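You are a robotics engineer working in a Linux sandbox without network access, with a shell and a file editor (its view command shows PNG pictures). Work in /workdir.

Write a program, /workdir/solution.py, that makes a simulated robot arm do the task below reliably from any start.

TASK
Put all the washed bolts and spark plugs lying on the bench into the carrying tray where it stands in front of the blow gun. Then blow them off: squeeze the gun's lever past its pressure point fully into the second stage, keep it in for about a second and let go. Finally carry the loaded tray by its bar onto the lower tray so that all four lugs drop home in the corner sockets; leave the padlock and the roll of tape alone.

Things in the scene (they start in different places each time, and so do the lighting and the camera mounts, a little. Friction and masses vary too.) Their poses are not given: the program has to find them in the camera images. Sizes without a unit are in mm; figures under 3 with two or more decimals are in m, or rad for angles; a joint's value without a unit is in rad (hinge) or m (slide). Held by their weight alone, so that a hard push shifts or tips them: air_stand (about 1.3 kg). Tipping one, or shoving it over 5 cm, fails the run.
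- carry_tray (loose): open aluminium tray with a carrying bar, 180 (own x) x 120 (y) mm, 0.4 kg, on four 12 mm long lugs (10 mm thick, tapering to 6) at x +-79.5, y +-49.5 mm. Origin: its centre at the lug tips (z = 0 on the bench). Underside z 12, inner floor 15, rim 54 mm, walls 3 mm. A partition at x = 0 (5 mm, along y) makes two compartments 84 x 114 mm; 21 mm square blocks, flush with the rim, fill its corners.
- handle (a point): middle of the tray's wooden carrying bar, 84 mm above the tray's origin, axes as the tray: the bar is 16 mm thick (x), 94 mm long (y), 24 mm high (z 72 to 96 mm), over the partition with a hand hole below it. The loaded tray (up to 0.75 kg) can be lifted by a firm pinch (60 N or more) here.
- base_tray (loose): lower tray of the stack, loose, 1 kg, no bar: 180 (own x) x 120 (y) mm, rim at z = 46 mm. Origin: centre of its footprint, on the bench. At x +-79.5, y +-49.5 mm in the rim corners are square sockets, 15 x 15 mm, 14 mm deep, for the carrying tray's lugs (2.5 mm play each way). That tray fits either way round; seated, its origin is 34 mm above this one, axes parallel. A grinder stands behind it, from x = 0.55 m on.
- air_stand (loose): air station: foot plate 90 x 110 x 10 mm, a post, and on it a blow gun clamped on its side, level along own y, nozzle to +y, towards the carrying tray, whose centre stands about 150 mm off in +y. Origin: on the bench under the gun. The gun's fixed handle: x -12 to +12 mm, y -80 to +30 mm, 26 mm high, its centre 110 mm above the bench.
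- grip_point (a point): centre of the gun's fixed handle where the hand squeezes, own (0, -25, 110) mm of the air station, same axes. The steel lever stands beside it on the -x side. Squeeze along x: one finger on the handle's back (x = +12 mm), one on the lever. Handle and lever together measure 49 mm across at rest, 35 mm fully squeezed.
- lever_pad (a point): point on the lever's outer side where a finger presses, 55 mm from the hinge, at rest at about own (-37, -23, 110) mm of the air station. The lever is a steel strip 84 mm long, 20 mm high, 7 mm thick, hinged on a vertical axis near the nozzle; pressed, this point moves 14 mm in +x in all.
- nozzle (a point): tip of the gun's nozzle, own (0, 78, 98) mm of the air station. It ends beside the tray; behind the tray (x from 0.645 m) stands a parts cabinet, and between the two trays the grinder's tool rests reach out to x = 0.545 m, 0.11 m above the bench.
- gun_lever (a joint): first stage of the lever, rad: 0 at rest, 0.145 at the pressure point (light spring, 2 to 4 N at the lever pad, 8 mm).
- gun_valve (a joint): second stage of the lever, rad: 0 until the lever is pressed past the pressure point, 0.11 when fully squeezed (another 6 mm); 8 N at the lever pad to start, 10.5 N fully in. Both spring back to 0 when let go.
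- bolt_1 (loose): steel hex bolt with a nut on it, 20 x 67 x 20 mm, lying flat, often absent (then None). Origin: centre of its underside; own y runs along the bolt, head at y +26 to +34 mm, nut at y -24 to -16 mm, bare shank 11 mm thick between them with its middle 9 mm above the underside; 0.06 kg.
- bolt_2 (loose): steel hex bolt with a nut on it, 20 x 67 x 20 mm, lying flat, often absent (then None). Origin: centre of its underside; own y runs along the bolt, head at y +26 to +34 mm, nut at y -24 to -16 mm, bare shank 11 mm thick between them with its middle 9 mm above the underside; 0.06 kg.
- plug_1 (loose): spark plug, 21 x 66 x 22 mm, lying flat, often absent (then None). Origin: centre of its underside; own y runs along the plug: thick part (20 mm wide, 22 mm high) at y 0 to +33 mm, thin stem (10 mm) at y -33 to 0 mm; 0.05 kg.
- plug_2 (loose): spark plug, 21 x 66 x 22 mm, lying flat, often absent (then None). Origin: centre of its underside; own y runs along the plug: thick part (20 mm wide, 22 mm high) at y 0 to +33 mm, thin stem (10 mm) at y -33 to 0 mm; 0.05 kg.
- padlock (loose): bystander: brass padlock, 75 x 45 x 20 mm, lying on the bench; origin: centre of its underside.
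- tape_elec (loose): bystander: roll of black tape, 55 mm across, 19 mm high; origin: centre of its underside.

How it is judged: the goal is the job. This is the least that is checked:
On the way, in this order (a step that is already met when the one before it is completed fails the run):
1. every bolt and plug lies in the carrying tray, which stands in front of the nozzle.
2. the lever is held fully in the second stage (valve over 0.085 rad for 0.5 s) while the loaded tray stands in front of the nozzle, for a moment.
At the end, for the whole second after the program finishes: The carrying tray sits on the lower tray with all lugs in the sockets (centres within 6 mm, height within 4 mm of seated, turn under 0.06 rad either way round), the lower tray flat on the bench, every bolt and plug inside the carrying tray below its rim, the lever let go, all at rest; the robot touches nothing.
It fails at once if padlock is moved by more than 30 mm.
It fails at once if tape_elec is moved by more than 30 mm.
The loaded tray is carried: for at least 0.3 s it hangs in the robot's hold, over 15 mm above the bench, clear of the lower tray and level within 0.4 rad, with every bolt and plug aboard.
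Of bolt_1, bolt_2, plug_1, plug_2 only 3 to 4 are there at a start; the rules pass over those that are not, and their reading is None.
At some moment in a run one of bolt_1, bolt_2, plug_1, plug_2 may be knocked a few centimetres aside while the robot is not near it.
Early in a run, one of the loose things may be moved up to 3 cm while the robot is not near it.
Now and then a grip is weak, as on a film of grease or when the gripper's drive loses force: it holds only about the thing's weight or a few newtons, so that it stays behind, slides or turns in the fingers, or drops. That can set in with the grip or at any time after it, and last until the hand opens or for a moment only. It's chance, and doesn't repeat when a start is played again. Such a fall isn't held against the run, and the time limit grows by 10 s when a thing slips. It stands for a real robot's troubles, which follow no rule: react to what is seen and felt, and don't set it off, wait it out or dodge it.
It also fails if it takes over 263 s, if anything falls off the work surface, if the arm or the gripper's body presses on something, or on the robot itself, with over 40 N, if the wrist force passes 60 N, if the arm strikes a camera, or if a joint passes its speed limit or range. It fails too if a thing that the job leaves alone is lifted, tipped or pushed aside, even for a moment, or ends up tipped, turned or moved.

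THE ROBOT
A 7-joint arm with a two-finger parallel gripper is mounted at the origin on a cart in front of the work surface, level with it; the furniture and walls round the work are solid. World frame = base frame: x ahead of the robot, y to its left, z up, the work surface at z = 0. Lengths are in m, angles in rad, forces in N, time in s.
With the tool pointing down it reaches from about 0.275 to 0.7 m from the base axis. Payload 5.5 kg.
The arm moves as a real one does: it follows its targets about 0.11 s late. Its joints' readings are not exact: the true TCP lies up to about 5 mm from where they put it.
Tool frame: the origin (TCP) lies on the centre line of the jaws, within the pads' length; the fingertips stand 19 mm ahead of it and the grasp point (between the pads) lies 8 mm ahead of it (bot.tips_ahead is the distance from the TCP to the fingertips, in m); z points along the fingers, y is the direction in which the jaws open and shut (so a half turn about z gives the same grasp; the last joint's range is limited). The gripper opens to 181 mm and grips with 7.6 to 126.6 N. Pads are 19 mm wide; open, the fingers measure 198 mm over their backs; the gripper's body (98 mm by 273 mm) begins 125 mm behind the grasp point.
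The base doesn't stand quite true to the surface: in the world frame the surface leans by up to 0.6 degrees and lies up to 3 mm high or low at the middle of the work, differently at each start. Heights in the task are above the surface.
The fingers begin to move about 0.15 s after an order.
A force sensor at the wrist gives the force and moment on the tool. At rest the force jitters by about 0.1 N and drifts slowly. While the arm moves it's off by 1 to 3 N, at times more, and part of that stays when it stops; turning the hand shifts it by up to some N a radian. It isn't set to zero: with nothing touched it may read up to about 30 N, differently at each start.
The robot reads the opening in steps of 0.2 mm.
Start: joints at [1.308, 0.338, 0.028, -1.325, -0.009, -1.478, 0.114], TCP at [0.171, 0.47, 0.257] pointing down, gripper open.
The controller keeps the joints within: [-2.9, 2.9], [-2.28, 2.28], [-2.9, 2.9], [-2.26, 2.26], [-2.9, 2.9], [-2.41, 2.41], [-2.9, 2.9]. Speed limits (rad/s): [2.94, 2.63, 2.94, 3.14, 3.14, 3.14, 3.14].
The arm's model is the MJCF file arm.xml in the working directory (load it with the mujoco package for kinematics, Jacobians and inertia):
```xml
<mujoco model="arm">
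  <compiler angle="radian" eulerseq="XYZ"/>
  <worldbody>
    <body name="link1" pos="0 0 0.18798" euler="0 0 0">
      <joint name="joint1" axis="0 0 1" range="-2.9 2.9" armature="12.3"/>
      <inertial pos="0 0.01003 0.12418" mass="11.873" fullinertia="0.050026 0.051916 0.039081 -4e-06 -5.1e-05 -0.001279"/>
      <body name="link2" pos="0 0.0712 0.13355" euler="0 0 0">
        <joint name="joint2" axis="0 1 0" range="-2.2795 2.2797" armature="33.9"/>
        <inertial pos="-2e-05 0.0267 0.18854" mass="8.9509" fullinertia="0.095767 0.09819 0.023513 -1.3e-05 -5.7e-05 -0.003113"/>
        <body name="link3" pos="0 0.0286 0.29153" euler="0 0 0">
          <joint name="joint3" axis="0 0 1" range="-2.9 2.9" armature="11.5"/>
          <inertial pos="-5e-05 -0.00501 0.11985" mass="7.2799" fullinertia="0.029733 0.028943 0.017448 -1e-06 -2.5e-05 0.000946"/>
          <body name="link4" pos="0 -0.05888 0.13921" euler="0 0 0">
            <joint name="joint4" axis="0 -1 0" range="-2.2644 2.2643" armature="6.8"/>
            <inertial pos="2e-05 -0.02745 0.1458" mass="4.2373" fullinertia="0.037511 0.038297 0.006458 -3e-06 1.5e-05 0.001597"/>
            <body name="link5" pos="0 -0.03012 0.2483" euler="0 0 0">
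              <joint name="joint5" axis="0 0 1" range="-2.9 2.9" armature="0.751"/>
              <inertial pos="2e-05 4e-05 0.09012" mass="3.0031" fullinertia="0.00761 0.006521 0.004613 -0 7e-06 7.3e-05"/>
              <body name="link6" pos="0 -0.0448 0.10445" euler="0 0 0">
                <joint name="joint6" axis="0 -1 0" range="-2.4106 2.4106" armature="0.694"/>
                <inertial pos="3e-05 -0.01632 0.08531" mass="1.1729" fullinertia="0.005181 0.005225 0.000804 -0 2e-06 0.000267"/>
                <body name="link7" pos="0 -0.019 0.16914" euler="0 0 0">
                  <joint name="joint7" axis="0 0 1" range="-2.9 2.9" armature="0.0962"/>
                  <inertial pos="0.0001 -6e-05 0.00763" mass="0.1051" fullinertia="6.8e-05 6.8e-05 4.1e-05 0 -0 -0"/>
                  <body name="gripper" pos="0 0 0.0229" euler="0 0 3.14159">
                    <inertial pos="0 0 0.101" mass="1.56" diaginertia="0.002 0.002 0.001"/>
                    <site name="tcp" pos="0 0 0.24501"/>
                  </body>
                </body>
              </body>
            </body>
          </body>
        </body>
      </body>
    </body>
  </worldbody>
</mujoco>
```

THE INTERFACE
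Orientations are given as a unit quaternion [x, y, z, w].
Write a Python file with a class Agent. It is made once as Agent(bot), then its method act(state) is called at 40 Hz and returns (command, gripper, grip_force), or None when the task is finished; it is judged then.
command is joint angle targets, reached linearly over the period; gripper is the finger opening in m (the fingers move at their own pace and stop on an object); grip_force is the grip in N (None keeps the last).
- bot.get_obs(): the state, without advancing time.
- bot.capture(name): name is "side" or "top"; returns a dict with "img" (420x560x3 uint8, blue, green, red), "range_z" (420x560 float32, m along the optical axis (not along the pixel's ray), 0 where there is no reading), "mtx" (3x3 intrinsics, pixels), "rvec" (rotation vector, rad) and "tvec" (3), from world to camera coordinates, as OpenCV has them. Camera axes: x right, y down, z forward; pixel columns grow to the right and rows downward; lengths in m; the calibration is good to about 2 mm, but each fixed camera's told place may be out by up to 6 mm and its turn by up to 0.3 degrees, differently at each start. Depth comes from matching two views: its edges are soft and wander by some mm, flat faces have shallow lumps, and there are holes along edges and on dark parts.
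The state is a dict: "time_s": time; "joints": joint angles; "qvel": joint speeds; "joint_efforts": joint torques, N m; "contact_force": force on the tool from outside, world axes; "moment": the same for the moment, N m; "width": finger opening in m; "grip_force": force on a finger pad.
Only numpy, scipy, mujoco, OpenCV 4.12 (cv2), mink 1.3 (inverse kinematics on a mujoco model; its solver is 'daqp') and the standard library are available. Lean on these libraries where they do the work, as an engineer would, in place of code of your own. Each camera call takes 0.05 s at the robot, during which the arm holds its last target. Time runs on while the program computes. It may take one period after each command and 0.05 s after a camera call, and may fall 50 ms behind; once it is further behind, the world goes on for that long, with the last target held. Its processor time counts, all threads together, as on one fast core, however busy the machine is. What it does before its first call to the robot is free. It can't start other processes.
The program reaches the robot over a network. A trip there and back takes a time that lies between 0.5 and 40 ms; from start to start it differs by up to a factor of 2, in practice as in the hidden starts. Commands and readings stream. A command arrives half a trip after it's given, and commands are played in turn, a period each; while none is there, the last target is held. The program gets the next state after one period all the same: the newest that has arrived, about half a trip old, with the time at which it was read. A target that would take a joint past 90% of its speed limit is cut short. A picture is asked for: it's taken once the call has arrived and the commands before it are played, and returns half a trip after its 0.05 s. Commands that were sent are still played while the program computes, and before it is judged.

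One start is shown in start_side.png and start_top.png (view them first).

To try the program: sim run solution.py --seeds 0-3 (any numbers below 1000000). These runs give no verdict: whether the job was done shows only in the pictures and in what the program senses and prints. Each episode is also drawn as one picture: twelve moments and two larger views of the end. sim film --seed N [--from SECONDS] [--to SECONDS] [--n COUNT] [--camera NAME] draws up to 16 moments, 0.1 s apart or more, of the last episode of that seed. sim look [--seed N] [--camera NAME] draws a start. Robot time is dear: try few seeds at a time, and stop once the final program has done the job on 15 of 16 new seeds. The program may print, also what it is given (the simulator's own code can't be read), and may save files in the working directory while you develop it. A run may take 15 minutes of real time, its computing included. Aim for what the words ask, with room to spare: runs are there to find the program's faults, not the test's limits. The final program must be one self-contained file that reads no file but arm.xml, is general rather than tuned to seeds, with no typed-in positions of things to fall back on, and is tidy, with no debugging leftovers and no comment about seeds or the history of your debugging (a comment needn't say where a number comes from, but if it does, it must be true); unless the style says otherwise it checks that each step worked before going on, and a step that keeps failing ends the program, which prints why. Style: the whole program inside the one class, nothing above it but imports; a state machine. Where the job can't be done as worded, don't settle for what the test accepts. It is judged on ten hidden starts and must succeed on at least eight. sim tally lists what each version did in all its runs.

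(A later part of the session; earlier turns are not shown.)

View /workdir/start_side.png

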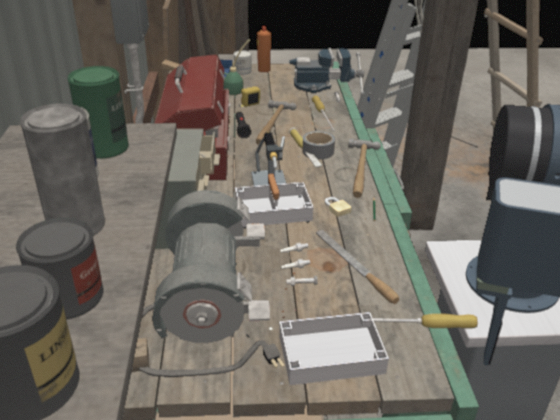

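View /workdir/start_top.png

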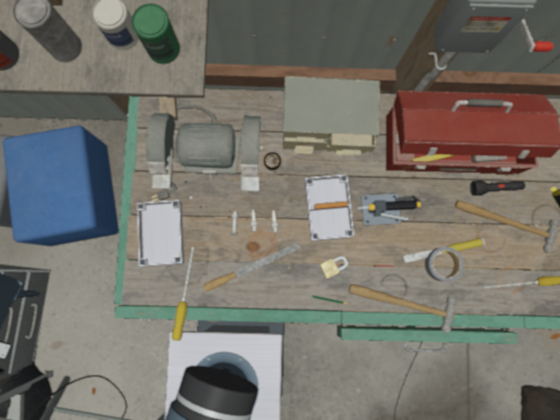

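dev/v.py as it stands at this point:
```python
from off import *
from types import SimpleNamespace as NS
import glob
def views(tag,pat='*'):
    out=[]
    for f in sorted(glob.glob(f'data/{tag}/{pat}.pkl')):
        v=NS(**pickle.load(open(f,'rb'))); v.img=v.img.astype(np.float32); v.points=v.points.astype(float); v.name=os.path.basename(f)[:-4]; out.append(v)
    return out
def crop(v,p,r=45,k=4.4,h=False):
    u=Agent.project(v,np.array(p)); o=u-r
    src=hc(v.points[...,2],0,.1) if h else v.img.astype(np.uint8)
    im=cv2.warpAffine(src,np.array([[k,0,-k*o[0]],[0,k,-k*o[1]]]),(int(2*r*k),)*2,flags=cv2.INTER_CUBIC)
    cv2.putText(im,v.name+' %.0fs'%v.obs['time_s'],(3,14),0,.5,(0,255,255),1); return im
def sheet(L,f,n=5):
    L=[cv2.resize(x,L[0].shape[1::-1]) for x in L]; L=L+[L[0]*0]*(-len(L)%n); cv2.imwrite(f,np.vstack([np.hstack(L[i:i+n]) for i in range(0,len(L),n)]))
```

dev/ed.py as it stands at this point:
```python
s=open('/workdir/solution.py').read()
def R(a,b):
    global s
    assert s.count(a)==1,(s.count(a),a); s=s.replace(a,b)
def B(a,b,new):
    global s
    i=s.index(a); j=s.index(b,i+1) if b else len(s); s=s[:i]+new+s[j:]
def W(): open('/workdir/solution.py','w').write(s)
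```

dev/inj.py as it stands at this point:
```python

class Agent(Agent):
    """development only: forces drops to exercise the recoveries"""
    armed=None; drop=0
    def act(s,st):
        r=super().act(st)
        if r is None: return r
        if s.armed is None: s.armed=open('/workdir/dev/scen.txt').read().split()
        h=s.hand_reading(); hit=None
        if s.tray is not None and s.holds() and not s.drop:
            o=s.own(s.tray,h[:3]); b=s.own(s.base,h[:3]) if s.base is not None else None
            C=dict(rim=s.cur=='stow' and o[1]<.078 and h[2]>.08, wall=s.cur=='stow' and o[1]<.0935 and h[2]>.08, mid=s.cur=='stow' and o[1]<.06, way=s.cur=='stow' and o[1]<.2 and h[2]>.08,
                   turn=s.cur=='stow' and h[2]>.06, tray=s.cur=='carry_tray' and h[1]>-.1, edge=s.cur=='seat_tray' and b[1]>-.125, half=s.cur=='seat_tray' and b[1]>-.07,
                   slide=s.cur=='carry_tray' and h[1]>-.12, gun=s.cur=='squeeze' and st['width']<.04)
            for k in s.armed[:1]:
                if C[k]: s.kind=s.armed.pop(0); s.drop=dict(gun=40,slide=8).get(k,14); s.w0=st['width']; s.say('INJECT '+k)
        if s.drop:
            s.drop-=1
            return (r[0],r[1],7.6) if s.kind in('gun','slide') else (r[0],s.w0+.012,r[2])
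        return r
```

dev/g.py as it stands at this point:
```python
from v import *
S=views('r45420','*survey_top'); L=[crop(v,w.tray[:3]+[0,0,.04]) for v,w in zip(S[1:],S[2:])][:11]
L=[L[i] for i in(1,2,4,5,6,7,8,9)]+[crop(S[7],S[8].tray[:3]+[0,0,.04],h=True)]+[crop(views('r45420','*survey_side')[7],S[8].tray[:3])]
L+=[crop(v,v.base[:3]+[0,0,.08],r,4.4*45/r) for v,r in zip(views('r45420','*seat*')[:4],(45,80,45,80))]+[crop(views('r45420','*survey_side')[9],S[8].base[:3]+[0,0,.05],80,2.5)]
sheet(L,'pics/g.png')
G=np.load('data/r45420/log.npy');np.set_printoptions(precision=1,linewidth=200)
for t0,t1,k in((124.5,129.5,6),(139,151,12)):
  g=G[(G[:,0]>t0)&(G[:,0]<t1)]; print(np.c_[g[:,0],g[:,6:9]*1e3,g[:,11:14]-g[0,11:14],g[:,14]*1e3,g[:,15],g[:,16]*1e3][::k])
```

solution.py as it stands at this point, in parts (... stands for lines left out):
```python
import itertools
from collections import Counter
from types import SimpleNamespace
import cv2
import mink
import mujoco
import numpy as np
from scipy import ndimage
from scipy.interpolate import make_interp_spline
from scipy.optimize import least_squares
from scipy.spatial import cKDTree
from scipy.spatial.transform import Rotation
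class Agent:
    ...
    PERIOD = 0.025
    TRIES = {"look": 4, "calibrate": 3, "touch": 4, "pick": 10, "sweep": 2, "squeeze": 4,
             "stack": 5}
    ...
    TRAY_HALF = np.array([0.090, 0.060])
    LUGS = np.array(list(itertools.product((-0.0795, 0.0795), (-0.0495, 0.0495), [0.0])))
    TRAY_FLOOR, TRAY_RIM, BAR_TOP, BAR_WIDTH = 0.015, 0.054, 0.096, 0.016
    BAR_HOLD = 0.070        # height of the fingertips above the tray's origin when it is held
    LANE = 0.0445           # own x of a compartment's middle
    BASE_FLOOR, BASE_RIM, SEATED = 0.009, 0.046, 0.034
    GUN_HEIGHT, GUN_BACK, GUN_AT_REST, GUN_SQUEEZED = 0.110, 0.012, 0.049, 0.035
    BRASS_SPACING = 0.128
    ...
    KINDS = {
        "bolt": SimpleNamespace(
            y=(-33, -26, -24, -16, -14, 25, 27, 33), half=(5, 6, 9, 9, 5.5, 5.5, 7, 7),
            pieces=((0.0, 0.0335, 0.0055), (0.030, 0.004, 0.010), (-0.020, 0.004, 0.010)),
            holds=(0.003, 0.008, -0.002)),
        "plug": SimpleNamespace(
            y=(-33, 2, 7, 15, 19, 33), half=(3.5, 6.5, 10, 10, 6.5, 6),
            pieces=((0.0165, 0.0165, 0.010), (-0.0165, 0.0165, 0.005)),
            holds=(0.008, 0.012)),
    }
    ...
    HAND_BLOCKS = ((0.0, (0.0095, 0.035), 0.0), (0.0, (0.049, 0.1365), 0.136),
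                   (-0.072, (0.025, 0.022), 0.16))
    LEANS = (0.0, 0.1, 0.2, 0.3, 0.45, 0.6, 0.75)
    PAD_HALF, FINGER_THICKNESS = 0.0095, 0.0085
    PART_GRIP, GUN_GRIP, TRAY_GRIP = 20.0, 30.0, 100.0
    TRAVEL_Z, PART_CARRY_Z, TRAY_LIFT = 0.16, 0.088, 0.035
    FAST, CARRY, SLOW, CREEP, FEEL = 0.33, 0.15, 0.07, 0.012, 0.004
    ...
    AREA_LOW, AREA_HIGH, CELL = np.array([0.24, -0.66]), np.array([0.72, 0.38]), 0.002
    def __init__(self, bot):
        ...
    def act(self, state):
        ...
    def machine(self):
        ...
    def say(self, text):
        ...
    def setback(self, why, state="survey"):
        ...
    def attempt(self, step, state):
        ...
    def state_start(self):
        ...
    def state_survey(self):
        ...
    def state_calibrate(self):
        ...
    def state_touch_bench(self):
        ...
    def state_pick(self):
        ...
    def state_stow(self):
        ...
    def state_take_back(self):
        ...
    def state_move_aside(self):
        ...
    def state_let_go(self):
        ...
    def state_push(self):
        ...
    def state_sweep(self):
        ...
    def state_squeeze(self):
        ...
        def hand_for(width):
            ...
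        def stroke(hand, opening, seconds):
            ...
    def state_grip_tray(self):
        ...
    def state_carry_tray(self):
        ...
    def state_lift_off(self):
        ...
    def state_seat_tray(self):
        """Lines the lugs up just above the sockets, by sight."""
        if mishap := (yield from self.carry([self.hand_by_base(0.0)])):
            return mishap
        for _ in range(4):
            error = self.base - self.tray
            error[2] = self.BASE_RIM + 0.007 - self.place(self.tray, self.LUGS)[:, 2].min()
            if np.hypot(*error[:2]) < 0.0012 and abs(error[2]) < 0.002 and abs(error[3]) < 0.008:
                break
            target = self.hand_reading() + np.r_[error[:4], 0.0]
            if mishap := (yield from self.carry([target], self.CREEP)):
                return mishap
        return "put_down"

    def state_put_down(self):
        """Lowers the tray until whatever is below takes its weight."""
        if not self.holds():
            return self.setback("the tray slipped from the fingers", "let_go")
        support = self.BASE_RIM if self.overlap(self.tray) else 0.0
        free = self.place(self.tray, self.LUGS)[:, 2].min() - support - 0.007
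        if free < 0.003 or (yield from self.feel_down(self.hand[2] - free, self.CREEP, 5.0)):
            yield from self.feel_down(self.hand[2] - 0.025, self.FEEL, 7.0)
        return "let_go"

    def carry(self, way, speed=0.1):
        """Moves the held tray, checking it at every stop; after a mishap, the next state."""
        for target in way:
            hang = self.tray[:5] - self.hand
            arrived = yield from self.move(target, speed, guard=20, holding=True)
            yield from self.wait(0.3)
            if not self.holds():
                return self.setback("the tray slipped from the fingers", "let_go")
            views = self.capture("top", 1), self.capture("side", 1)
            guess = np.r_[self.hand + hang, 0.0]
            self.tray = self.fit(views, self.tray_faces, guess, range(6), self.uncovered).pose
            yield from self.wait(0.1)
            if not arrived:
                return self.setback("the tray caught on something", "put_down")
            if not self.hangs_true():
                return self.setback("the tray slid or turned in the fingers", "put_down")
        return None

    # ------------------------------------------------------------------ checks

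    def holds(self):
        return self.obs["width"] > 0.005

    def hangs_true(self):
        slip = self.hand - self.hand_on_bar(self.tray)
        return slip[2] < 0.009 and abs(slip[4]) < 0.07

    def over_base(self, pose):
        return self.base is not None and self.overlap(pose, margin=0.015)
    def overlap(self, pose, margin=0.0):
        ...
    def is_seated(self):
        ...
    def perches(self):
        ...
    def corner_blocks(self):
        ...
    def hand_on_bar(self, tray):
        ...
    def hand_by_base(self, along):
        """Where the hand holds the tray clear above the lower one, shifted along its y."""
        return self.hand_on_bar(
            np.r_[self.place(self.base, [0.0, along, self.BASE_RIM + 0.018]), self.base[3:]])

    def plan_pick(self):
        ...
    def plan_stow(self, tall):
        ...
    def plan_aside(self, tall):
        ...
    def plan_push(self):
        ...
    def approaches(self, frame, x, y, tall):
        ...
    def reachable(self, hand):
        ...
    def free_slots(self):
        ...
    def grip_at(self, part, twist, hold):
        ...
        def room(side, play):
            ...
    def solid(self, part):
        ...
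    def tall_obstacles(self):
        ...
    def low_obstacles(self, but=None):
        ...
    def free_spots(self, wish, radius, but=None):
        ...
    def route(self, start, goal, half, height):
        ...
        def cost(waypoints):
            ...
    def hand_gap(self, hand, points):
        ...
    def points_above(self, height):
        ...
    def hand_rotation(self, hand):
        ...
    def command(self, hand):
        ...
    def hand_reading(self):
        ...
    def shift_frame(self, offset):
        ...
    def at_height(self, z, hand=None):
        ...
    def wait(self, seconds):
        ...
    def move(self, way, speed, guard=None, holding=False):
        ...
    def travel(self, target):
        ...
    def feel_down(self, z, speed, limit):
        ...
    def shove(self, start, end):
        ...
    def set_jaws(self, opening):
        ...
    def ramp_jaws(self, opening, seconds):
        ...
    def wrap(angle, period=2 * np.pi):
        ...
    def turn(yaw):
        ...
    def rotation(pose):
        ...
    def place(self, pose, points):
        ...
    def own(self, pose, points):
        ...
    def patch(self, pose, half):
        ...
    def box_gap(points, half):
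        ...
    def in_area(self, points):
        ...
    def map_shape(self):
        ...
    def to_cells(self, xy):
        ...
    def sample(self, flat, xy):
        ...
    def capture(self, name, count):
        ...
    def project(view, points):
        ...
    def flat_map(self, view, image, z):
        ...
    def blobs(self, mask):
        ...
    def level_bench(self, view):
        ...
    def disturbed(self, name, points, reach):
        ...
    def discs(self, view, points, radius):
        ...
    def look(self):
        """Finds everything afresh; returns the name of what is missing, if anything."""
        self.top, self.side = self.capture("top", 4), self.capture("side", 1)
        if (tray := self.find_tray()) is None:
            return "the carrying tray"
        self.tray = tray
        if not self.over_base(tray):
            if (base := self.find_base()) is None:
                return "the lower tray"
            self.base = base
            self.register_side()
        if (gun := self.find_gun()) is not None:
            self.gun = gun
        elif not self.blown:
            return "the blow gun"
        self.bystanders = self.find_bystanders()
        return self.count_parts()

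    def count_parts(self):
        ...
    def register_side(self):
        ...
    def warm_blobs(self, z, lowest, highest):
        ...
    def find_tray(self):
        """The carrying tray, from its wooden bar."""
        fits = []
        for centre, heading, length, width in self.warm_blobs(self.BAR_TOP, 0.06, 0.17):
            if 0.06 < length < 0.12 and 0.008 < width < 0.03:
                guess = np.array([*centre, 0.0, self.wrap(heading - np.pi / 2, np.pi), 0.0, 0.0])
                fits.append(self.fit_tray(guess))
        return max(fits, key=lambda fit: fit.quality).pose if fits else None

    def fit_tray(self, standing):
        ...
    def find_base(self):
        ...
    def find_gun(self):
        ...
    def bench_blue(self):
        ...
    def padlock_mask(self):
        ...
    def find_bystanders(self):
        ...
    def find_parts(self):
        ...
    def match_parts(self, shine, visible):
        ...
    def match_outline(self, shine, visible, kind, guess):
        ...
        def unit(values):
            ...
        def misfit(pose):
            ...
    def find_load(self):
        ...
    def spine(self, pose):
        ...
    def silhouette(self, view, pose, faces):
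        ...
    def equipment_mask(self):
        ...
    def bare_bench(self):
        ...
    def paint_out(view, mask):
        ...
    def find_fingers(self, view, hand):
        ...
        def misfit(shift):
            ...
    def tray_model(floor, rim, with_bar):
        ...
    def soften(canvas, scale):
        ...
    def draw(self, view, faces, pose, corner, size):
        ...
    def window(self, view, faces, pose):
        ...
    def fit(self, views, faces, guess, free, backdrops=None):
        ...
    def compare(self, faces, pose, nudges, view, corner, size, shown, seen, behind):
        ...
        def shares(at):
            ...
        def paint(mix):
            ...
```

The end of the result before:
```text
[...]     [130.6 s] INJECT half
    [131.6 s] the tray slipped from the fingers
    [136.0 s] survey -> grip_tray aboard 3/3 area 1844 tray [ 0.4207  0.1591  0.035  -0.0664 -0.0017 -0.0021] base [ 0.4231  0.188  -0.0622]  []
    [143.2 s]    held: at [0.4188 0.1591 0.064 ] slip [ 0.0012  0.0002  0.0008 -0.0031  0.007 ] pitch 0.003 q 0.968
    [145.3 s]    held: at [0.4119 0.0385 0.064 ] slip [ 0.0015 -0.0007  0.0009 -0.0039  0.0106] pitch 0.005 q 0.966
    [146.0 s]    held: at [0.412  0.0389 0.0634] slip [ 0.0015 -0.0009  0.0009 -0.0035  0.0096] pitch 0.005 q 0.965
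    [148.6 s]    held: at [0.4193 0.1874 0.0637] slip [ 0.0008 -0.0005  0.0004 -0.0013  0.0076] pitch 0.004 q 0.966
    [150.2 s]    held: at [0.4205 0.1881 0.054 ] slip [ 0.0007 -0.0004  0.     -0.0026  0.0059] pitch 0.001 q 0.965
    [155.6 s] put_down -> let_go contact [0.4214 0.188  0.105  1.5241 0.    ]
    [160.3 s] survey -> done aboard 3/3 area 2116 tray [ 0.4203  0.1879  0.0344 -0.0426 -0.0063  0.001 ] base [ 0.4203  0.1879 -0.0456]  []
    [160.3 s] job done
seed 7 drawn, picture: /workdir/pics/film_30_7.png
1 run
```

```bash
cd /workdir; cat > dev/g.py <<'E'
from v import *
L=[]
for tag in('r42307','r46981'):
    V=views(tag,'*survey*'); L+=[crop(V[-2],[.42,.12,.04],50,5),crop(V[-1],[.42,.12,.04],90,3),crop(V[-2],[.42,.12,.04],50,5,h=True)]
V=views('r42307','*survey_top'); L+=[crop(V[k],[.546,-.285,.04],38,6) for k in(2,4)]
sheet(L,'pics/g.png',4)
E
python dev/g.py; cp -r data/r42307 data/edge6
```

View /workdir/pics/g.png

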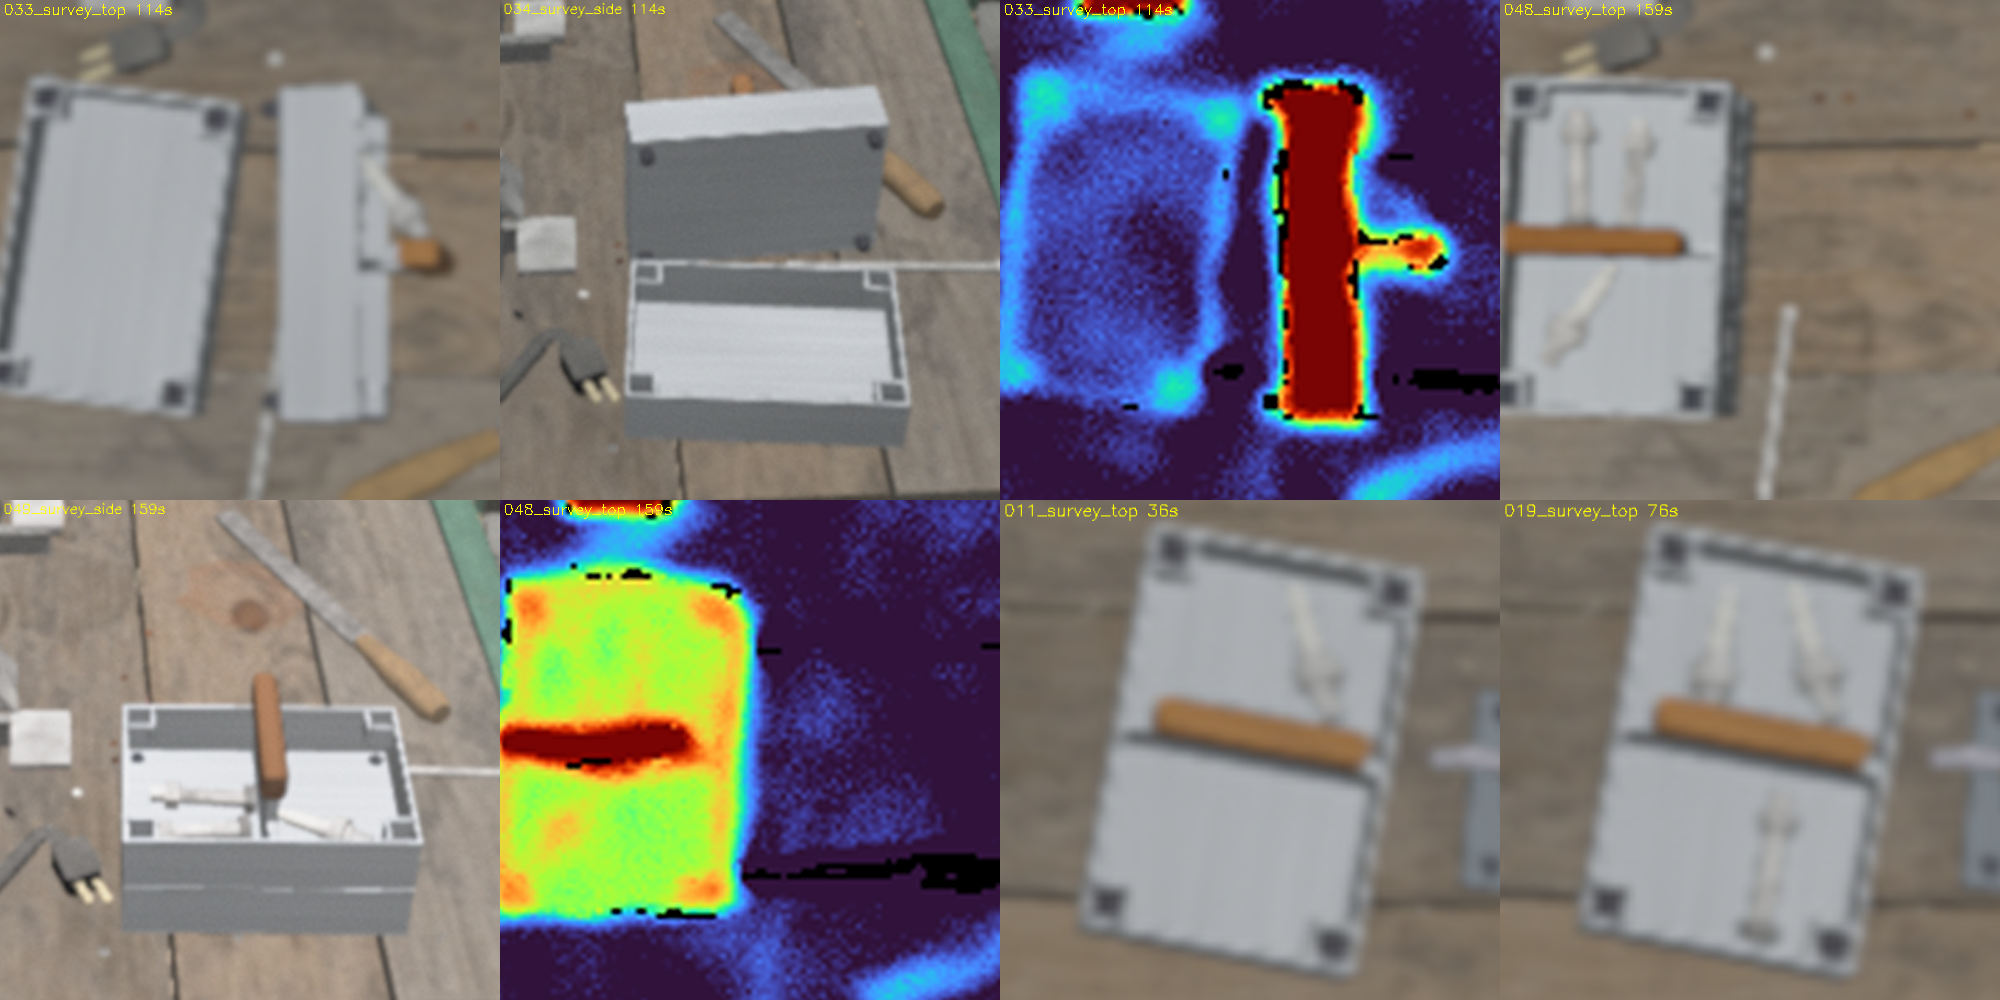

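```bash
cd /workdir/dev; cat > p11.py <<'E'
from ed import *
R('''                fits.append(self.fit_tray(guess))
''','''                fit = self.fit_tray(guess)
                if (fit.quality > 0.87 and np.hypot(*(fit.pose[:2] - centre)) < 0.08
                        and -0.01 < fit.pose[2] < 0.06 and np.hypot(*fit.pose[4:]) < 0.7):
                    fits.append(fit)
''')
R('''            if 0.06 < length < 0.12 and 0.008 < width < 0.03:
                guess = np.array([*centre, 0.0, self.wrap(heading - np.pi / 2, np.pi), 0.0, 0.0])
''','''            guess = np.array([*centre, 0.0, self.wrap(heading - np.pi / 2, np.pi), 0.0, 0.0])
            around = np.median(self.sample(blue, self.patch(guess, (0.07, 0.04))[:, :2]))
            if 0.06 < length < 0.12 and 0.008 < width < 0.03 and around > np.median(blue):
''')
R('''        """The carrying tray, from its wooden bar."""
        fits = []
''','''        """The carrying tray, from its wooden bar on a bright ground; None unless it is upright."""
        blue, fits = self.flat_map(self.top, self.top.img[..., 0], self.BAR_TOP), []
''')
R('return "the carrying tray"','return "the carrying tray standing upright"')
R('''        if mishap := (yield from self.carry([self.hand_by_base(0.0)])):
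''','''        above = self.hand_by_base(0.0)
        above[2] = self.hand[2] + self.BASE_RIM + 0.012 - self.lowest_lug()
        if mishap := (yield from self.carry([above])):
''')
R("0.007 - self.place(self.tray, self.LUGS)[:, 2].min()","0.007 - self.lowest_lug()")
R("free = self.place(self.tray, self.LUGS)[:, 2].min() -","free = self.lowest_lug() -")
R('''    def hangs_true(self):''','''    def lowest_lug(self):
        return self.place(self.tray, self.LUGS)[:, 2].min()

    def hangs_true(self):''')
R("self.BASE_RIM + 0.018]","self.BASE_RIM + 0.014]")
W()
s=open('inj.py').read()
s=s.replace("st['width']<.04)","st['width']<.04 and h[1]<-.4)").replace("dict(gun=40,slide=8)","dict(gun=140,slide=2)").replace("in('gun','slide')","in('gun',)").replace("s.w0+.012","s.w0+(.003 if s.kind=='slide' else .012)")
s+='''    def state_stow(s):
        if s.armed[:1]!=['perch']: return (yield from super().state_stow())
        s.armed.pop(0); s.say('INJECT perch')
        t=np.r_[s.place(s.tray,[-.045,.053,.09]),s.tray[3],0]
        yield from s.move(s.at_height(.09),.1); yield from s.move(t,.1); yield from s.feel_down(.058,.01,3)
        return 'let_go'
'''
open('inj.py','w').write(s)
E
python p11.py; cd ..; python dev/mk.py dev/inj.py; echo "perch gun tray" > dev/scen.txt; sim run dev/dbg.py --seeds 8 | sed 's/base \[.*gun/gun/' | cut -c1-260;  echo "slide edge" > dev/scen.txt; sim run dev/dbg.py --seeds 10 | sed 's/gun \[[^]]*\]//'| cut -c1-260
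```

```text
seed 8: stopped at 1.72 s: the program stopped with an error, or used up its computing time (1.72 s, 0.92 s of it while the program computed)
  peaks (forces smoothed over 0.04 s; joint_speed as a share of its limit): {'wrist_N': 0.77, 'joint_speed': 0.08}
  printed:
    Traceback (most recent call last):
      File "/workdir/dev/dbg.py", line 1269, in act
        if C[k]: s.kind=s.armed.pop(0); s.drop=dict(gun=140,slide=2).get(k,14); s.w0=st['width']; s.say('INJECT '+k)
           ~^^^
    KeyError: 'perch'
    TAG r48117
seed 8 drawn, picture: /workdir/pics/film_31_8.png
1 run
seed 10: ran (192.33 s, 11.22 s of it while the program computed)
  peaks (forces smoothed over 0.04 s; joint_speed as a share of its limit): {'wrist_N': 14.63, 'joint_speed': 0.64}
  printed:
    TAG r23312
    [  2.3 s] survey -> calibrate aboard 0/3 area 0 tray [ 0.5498 -0.3064  0.     -0.0173  0.      0.    ] base [ 0.4162  0.209  -0.0482]  [('plug', [0.483, 0.046, 1.753], 0.97), ('bolt', [0.47, -0.129, 1.738], 0.97), ('bolt', [0.474, -0.07, 1.756], 0.96)]
    [ 15.9 s] touch_bench -> survey [ 0.002  -0.0026  0.0051]
    [ 20.7 s] survey -> pick aboard 0/3 area 0 tray [ 0.5498 -0.3064  0.     -0.0179  0.      0.    ] base [ 0.4162  0.209  -0.048 ]  [('plug', [0.483, 0.046, 1.752], 0.97), ('bolt', [0.512, -0.138, 1.704], 0.97), ('bolt', [0.474, -0.07, 1.75], 0.96)]
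    [ 27.4 s] pick -> stow plug [0.4749 0.045  0.0025 0.1812 0.    ] to [ 0.0365 -0.02    0.019 ] sc 0.049 w 0.0199
    [ 41.9 s] survey -> pick aboard 1/3 area 800 tray [ 0.5498 -0.3065  0.     -0.0166  0.      0.    ] base [ 0.4162  0.209  -0.048 ]  [('bolt', [0.511, -0.138, 1.704], 0.97), ('bolt', [0.474, -0.07, 1.749], 0.96)]
    [ 49.0 s] pick -> stow bolt [ 0.5085 -0.1383  0.0025  0.1331  0.    ] to [-0.0475 -0.02    0.019 ] sc 0.046 w 0.0103
    [ 49.6 s] the bolt slipped from the fingers
    [ 54.5 s] survey -> pick aboard 1/3 area 804 tray [ 0.5498 -0.3065  0.     -0.0166  0.      0.    ] base [ 0.4162  0.209  -0.048 ]  [('bolt', [0.509, -0.137, 1.716], 0.97), ('bolt', [0.474, -0.07, 1.747], 0.96)]
    [ 61.6 s] pick -> stow bolt [ 0.5058 -0.1373  0.0025  0.1453  0.    ] to [-0.0475 -0.02    0.019 ] sc 0.046 w 0.0103
    [ 74.1 s] survey -> pick aboard 2/3 area 1916 tray [ 0.5498 -0.3065  0.     -0.0166  0.      0.    ] base [ 0.4162  0.2089 -0.0482]  [('bolt', [0.474, -0.07, 1.749], 0.96)]
    [ 81.0 s] pick -> stow bolt [ 0.4709 -0.0701  0.0025  0.1785  0.    ] to [0.0415 0.022  0.019 ] sc 0.045 w 0.0103
    [ 94.1 s] survey -> squeeze aboard 3/3 area 2800 tray [ 0.5499 -0.3064  0.     -0.0184  0.      0.    ] base [ 0.4162  0.209  -0.048 ]  []
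    [110.8 s] survey -> grip_tray aboard 3/3 area 2808 tray [ 0.5499 -0.3065  0.     -0.0184  0.      0.    ] base [ 0.4161  0.209  -0.0484]  []
    [119.3 s]    held: at [ 0.5491 -0.3099  0.0348] slip [ 0.001   0.0015  0.0007 -0.013   0.0306] pitch 0.005 q 0.926
    [121.6 s]    held: at [ 0.4351 -0.2011  0.0359] slip [ 0.0017  0.0021 -0.001  -0.0022  0.0285] pitch 0.009 q 0.884
    [122.7 s] INJECT slide
    [123.5 s] the tray slipped from the fingers
    [127.8 s] survey -> grip_tray aboard 3/3 area 3352 tray [ 0.4226 -0.0696  0.     -0.0324  0.      0.    ] base [ 0.4162  0.209  -0.048 ]  []
    [135.3 s]    held: at [ 0.4202 -0.0696  0.0362] slip [ 0.0023 -0.0001 -0.0007  0.0007  0.0135] pitch 0.010 q 0.930
    [137.7 s]    held: at [0.4073 0.0573 0.0375] slip [ 0.0009  0.0008 -0.0024 -0.001   0.0147] pitch 0.012 q 0.940
    [139.0 s]    held: at [0.4069 0.0574 0.0622] slip [ 0.0016  0.0013 -0.0016 -0.0001  0.0146] pitch 0.012 q 0.939
    [139.6 s] INJECT edge
    [140.8 s] the tray slipped from the fingers
    [146.4 s] survey -> grip_tray aboard 3/3 area 1896 tray [ 0.4141  0.1135  0.0191 -0.0493  0.3754  0.0039] base [ 0.4162  0.209  -0.048 ]  []
    [154.4 s]    held: at [0.4125 0.1121 0.0648] slip [0.002  0.001  0.0003 0.0001 0.0024] pitch 0.004 q 0.884
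    [156.8 s]    held: at [0.4099 0.0749 0.0664] slip [-0.0016 -0.0096 -0.0061  0.0071 -0.0861] pitch 0.015 q 0.888
    [156.8 s] the tray slid or turned in the fingers
    [161.5 s] put_down -> let_go contact [0.409  0.0592 0.0803 1.523  0.    ]
    [165.9 s] survey -> grip_tray aboard 3/3 area 2220 tray [ 0.407   0.0552  0.     -0.0251  0.      0.    ] base [ 0.4158  0.209  -0.0558]  []
    [173.6 s]    held: at [0.4028 0.0543 0.0387] slip [ 0.0017  0.0008 -0.0037 -0.0074  0.0138] pitch 0.035 q 0.924
    [174.7 s]    held: at [0.404  0.0579 0.0397] slip [ 0.0013  0.0004 -0.0039 -0.0097  0.0191] pitch 0.036 q 0.926
    [176.1 s]    held: at [0.4041 0.0579 0.0645] slip [ 0.0012  0.0003 -0.004  -0.011   0.0191] pitch 0.033 q 0.925
    [178.6 s]    held: at [0.4137 0.2062 0.0623] slip [ 0.0001  0.0008 -0.0051 -0.0119  0.0212] pitch 0.029 q 0.947
    [179.8 s]    held: at [0.416  0.2087 0.0566] slip [ 0.0003  0.0008 -0.0054 -0.0129  0.025 ] pitch 0.027 q 0.946
    [185.5 s] put_down -> let_go contact [ 0.4181  0.2116  0.1009  1.5036 -0.0002]
    [190.7 s] survey -> done aboard 3/3 area 1928 tray [ 0.4164  0.2102  0.0339 -0.0644 -0.0051  0.0037] base [ 0.4158  0.209  -0.0558]  []
    [190.7 s] job done
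seed 10 drawn, picture: /workdir/pics/film_32_10.png
1 run
```

```bash
cd /workdir/dev; cat > p12.py <<'E'
from ed import *
R("hang = self.tray[:5] - self.hand","hang = self.hand_on_bar(self.tray) - self.hand")
R('''            guess = np.r_[self.hand + hang, 0.0]
''','''            guess = np.r_[self.hand + hang - [0, 0, 0, np.pi / 2, 0], 0.0]
            guess[:3] = self.place(guess, [0.0, 0.0, -self.BAR_HOLD])
''')
R("fit.quality > 0.87","fit.quality > 0.85")
W()
E
python p12.py; sed -i 's/if C\[k\]/if C.get(k)/' inj.py; cd ..; python dev/mk.py dev/inj.py; echo "perch gun" > dev/scen.txt; sim run dev/dbg.py --seeds 8 | sed 's/base \[.*gun/gun/' | cut -c1-260
cat > dev/g.py <<'E'
from v import *
L=[];a=Agent(Bot(None))
for t,s in list(zip(views('r48117','*survey_top'),views('r48117','*survey_side')[1:]))[2:6]: L+=[crop(t,t.tray[:3],42,5),crop(t,t.tray[:3],42,5,h=True),crop(s,t.tray[:3],50,4)]
sheet(L,'pics/g.png',6)
for tag in glob.glob('data/r*'):
  o=[]
  for t in views(tag[5:],'*survey_top')[1:6]:
    a.top=t;P=a.own(t.tray,t.points[a.in_area(t.points)])
    o.append(max(np.percentile(P[a.box_gap(P[:,:2]-s,[.013,.014])==0,2],75) for s in[(x,y) for x in(-.0445,.0445) for y in(.058,-.058)]))
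  print(tag,np.round(o,3))
E
python dev/g.py
```

View /workdir/pics/g.png

```text
seed 8: ran (168.74 s, 4.96 s of it while the program computed)
  peaks (forces smoothed over 0.04 s; joint_speed as a share of its limit): {'wrist_N': 13.96, 'joint_speed': 0.6}
  printed:
    TAG r48117
    [  2.2 s] survey -> calibrate aboard 0/3 area 0 tray [ 0.5209 -0.2843  0.      0.0378  0.      0.    ] gun [ 0.5132 -0.4551  0.074 ] [('bolt', [0.475, -0.078, 1.539], 0.96), ('bolt', [0.459, -0.142, 1.62], 0.96), ('plug', [0.476, -0.022, 1.47], 0.96)]
    [ 16.2 s] touch_bench -> survey [ 0.0028  0.0047 -0.0048]
    [ 21.1 s] survey -> pick aboard 0/3 area 0 tray [ 0.5209 -0.2843  0.      0.0378  0.      0.    ] gun [ 0.5132 -0.4551  0.074 ] [('bolt', [0.475, -0.078, 1.538], 0.96), ('bolt', [0.459, -0.142, 1.62], 0.96), ('plug', [0.511, 0.095, 0.907], 0.96)]
    [ 28.0 s] pick -> stow bolt [ 0.4723 -0.0779  0.0025 -0.0325  0.    ] to [ 0.0415 -0.02    0.019 ] sc 0.049 w 0.0103
    [ 28.0 s] INJECT perch
    [ 39.7 s] survey -> pick aboard 1/3 area 692 tray [ 0.5209 -0.2843  0.      0.0377  0.      0.    ] gun [ 0.5132 -0.4551  0.074 ] [('bolt', [0.459, -0.142, 1.62], 0.96), ('plug', [0.51, 0.096, 0.909], 0.96)]
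    [ 46.8 s] pick -> stow bolt [ 0.4558 -0.1417  0.0025  0.0494  0.    ] to [ 0.0415 -0.02    0.019 ] sc 0.049 w 0.0103
    [ 59.5 s] survey -> pick aboard 2/3 area 1524 tray [ 0.5209 -0.2844  0.      0.038   0.      0.    ] gun [ 0.5132 -0.4551  0.074 ] [('plug', [0.51, 0.096, 0.907], 0.96)]
    [ 66.8 s] a finger met something beside the plug
    [ 66.8 s] pick -> survey plug [ 0.5042  0.1005  0.0096 -0.6637  0.75  ] to [0.0365 0.02   0.0261] sc 0.028 w 0.0461
    [ 73.3 s] survey -> pick aboard 2/3 area 1524 tray [ 0.5209 -0.2844  0.      0.0379  0.      0.    ] gun [ 0.5132 -0.4551  0.074 ] [('plug', [0.511, 0.095, 0.912], 0.96)]
    [ 80.5 s] a finger met something beside the plug
    [ 80.5 s] pick -> survey plug [ 0.5042  0.1004  0.0096 -0.6586  0.75  ] to [0.0365 0.02   0.0261] sc 0.028 w 0.0461
    [ 87.0 s] survey -> pick aboard 2/3 area 1528 tray [ 0.5209 -0.2843  0.      0.0378  0.      0.    ] gun [ 0.5132 -0.4551  0.074 ] [('plug', [0.511, 0.095, 0.919], 0.96)]
    [ 94.3 s] a finger met something beside the plug
    [ 94.3 s] pick -> survey plug [ 0.5044  0.1001  0.0096 -0.6514  0.75  ] to [0.0365 0.02   0.0261] sc 0.028 w 0.0461
    [100.7 s] survey -> pick aboard 2/3 area 1524 tray [ 0.5209 -0.2844  0.      0.0379  0.      0.    ] gun [ 0.5131 -0.455   0.0737] [('plug', [0.51, 0.096, 0.909], 0.96)]
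    [108.0 s] a finger met something beside the plug
    [108.0 s] pick -> survey plug [ 0.5042  0.1004  0.0096 -0.6615  0.75  ] to [0.0365 0.02   0.0261] sc 0.028 w 0.0461
    [114.5 s] survey -> pick aboard 2/3 area 1524 tray [ 0.5209 -0.2844  0.      0.0378  0.      0.    ] gun [ 0.5132 -0.4551  0.074 ] [('plug', [0.51, 0.096, 0.907], 0.96)]
    [121.8 s] a finger met something beside the plug
    [121.8 s] pick -> survey plug [ 0.5041  0.1005  0.0096 -0.6635  0.75  ] to [0.0365 0.02   0.0261] sc 0.028 w 0.0461
    [128.2 s] survey -> pick aboard 2/3 area 1524 tray [ 0.5209 -0.2844  0.      0.0379  0.      0.    ] gun [ 0.5132 -0.4551  0.074 ] [('plug', [0.51, 0.096, 0.911], 0.96)]
    [135.5 s] a finger met something beside the plug
    [135.5 s] pick -> survey plug [ 0.5041  0.1004  0.0096 -0.6596  0.75  ] to [0.0365 0.02   0.0261] sc 0.028 w 0.0461
    [142.0 s] survey -> pick aboard 2/3 area 1524 tray [ 0.5209 -0.2844  0.      0.0378  0.      0.    ] gun [ 0.5132 -0.4551  0.074 ] [('plug', [0.51, 0.096, 0.908], 0.96)]
    [149.3 s] a finger met something beside the plug
    [149.3 s] pick -> survey plug [ 0.5042  0.1004  0.0096 -0.6626  0.75  ] to [0.0365 0.02   0.0261] sc 0.028 w 0.0461
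    [155.7 s] survey -> pick aboard 2/3 area 1524 tray [ 0.5209 -0.2844  0.      0.0379  0.      0.    ] gun [ 0.5132 -0.4551  0.074 ] [('plug', [0.51, 0.096, 0.909], 0.96)]
    [160.8 s] the plug has moved
    [160.8 s] pick -> survey plug [ 0.5041  0.1005  0.0096 -0.6619  0.75  ] to [0.0365 0.02   0.0261] sc 0.028 w 0.0461
    [167.1 s] survey -> failed aboard 2/3 area 1524 tray [ 0.5209 -0.2844  0.      0.038   0.      0.    ] gun [ 0.5132 -0.4551  0.074 ] [('plug', [0.51, 0.096, 0.907], 0.96)]
    [167.1 s] giving up: 'pick' keeps failing (the plug has moved)
seed 8 drawn, picture: /workdir/pics/film_33_8.png
1 run
data/r62023 [0.025 0.027 0.027 0.026 0.027]
data/r23312 [0.027 0.025 0.027 0.026 0.026]
data/r45420 [0.028 0.026 0.025 0.026 0.026]
data/r08619 [0.021 0.021 0.021 0.022 0.021]
data/r42307 [0.023 0.022 0.022 0.022 0.021]
data/r46981 [0.021 0.021 0.021 0.024 0.021]
data/r48117 [0.028 0.031 0.033 0.03  0.031]
data/r30159 [0.023 0.025 0.024 0.023 0.024]
data/r10129 [0.028 0.028 0.027 0.027 0.028]
```

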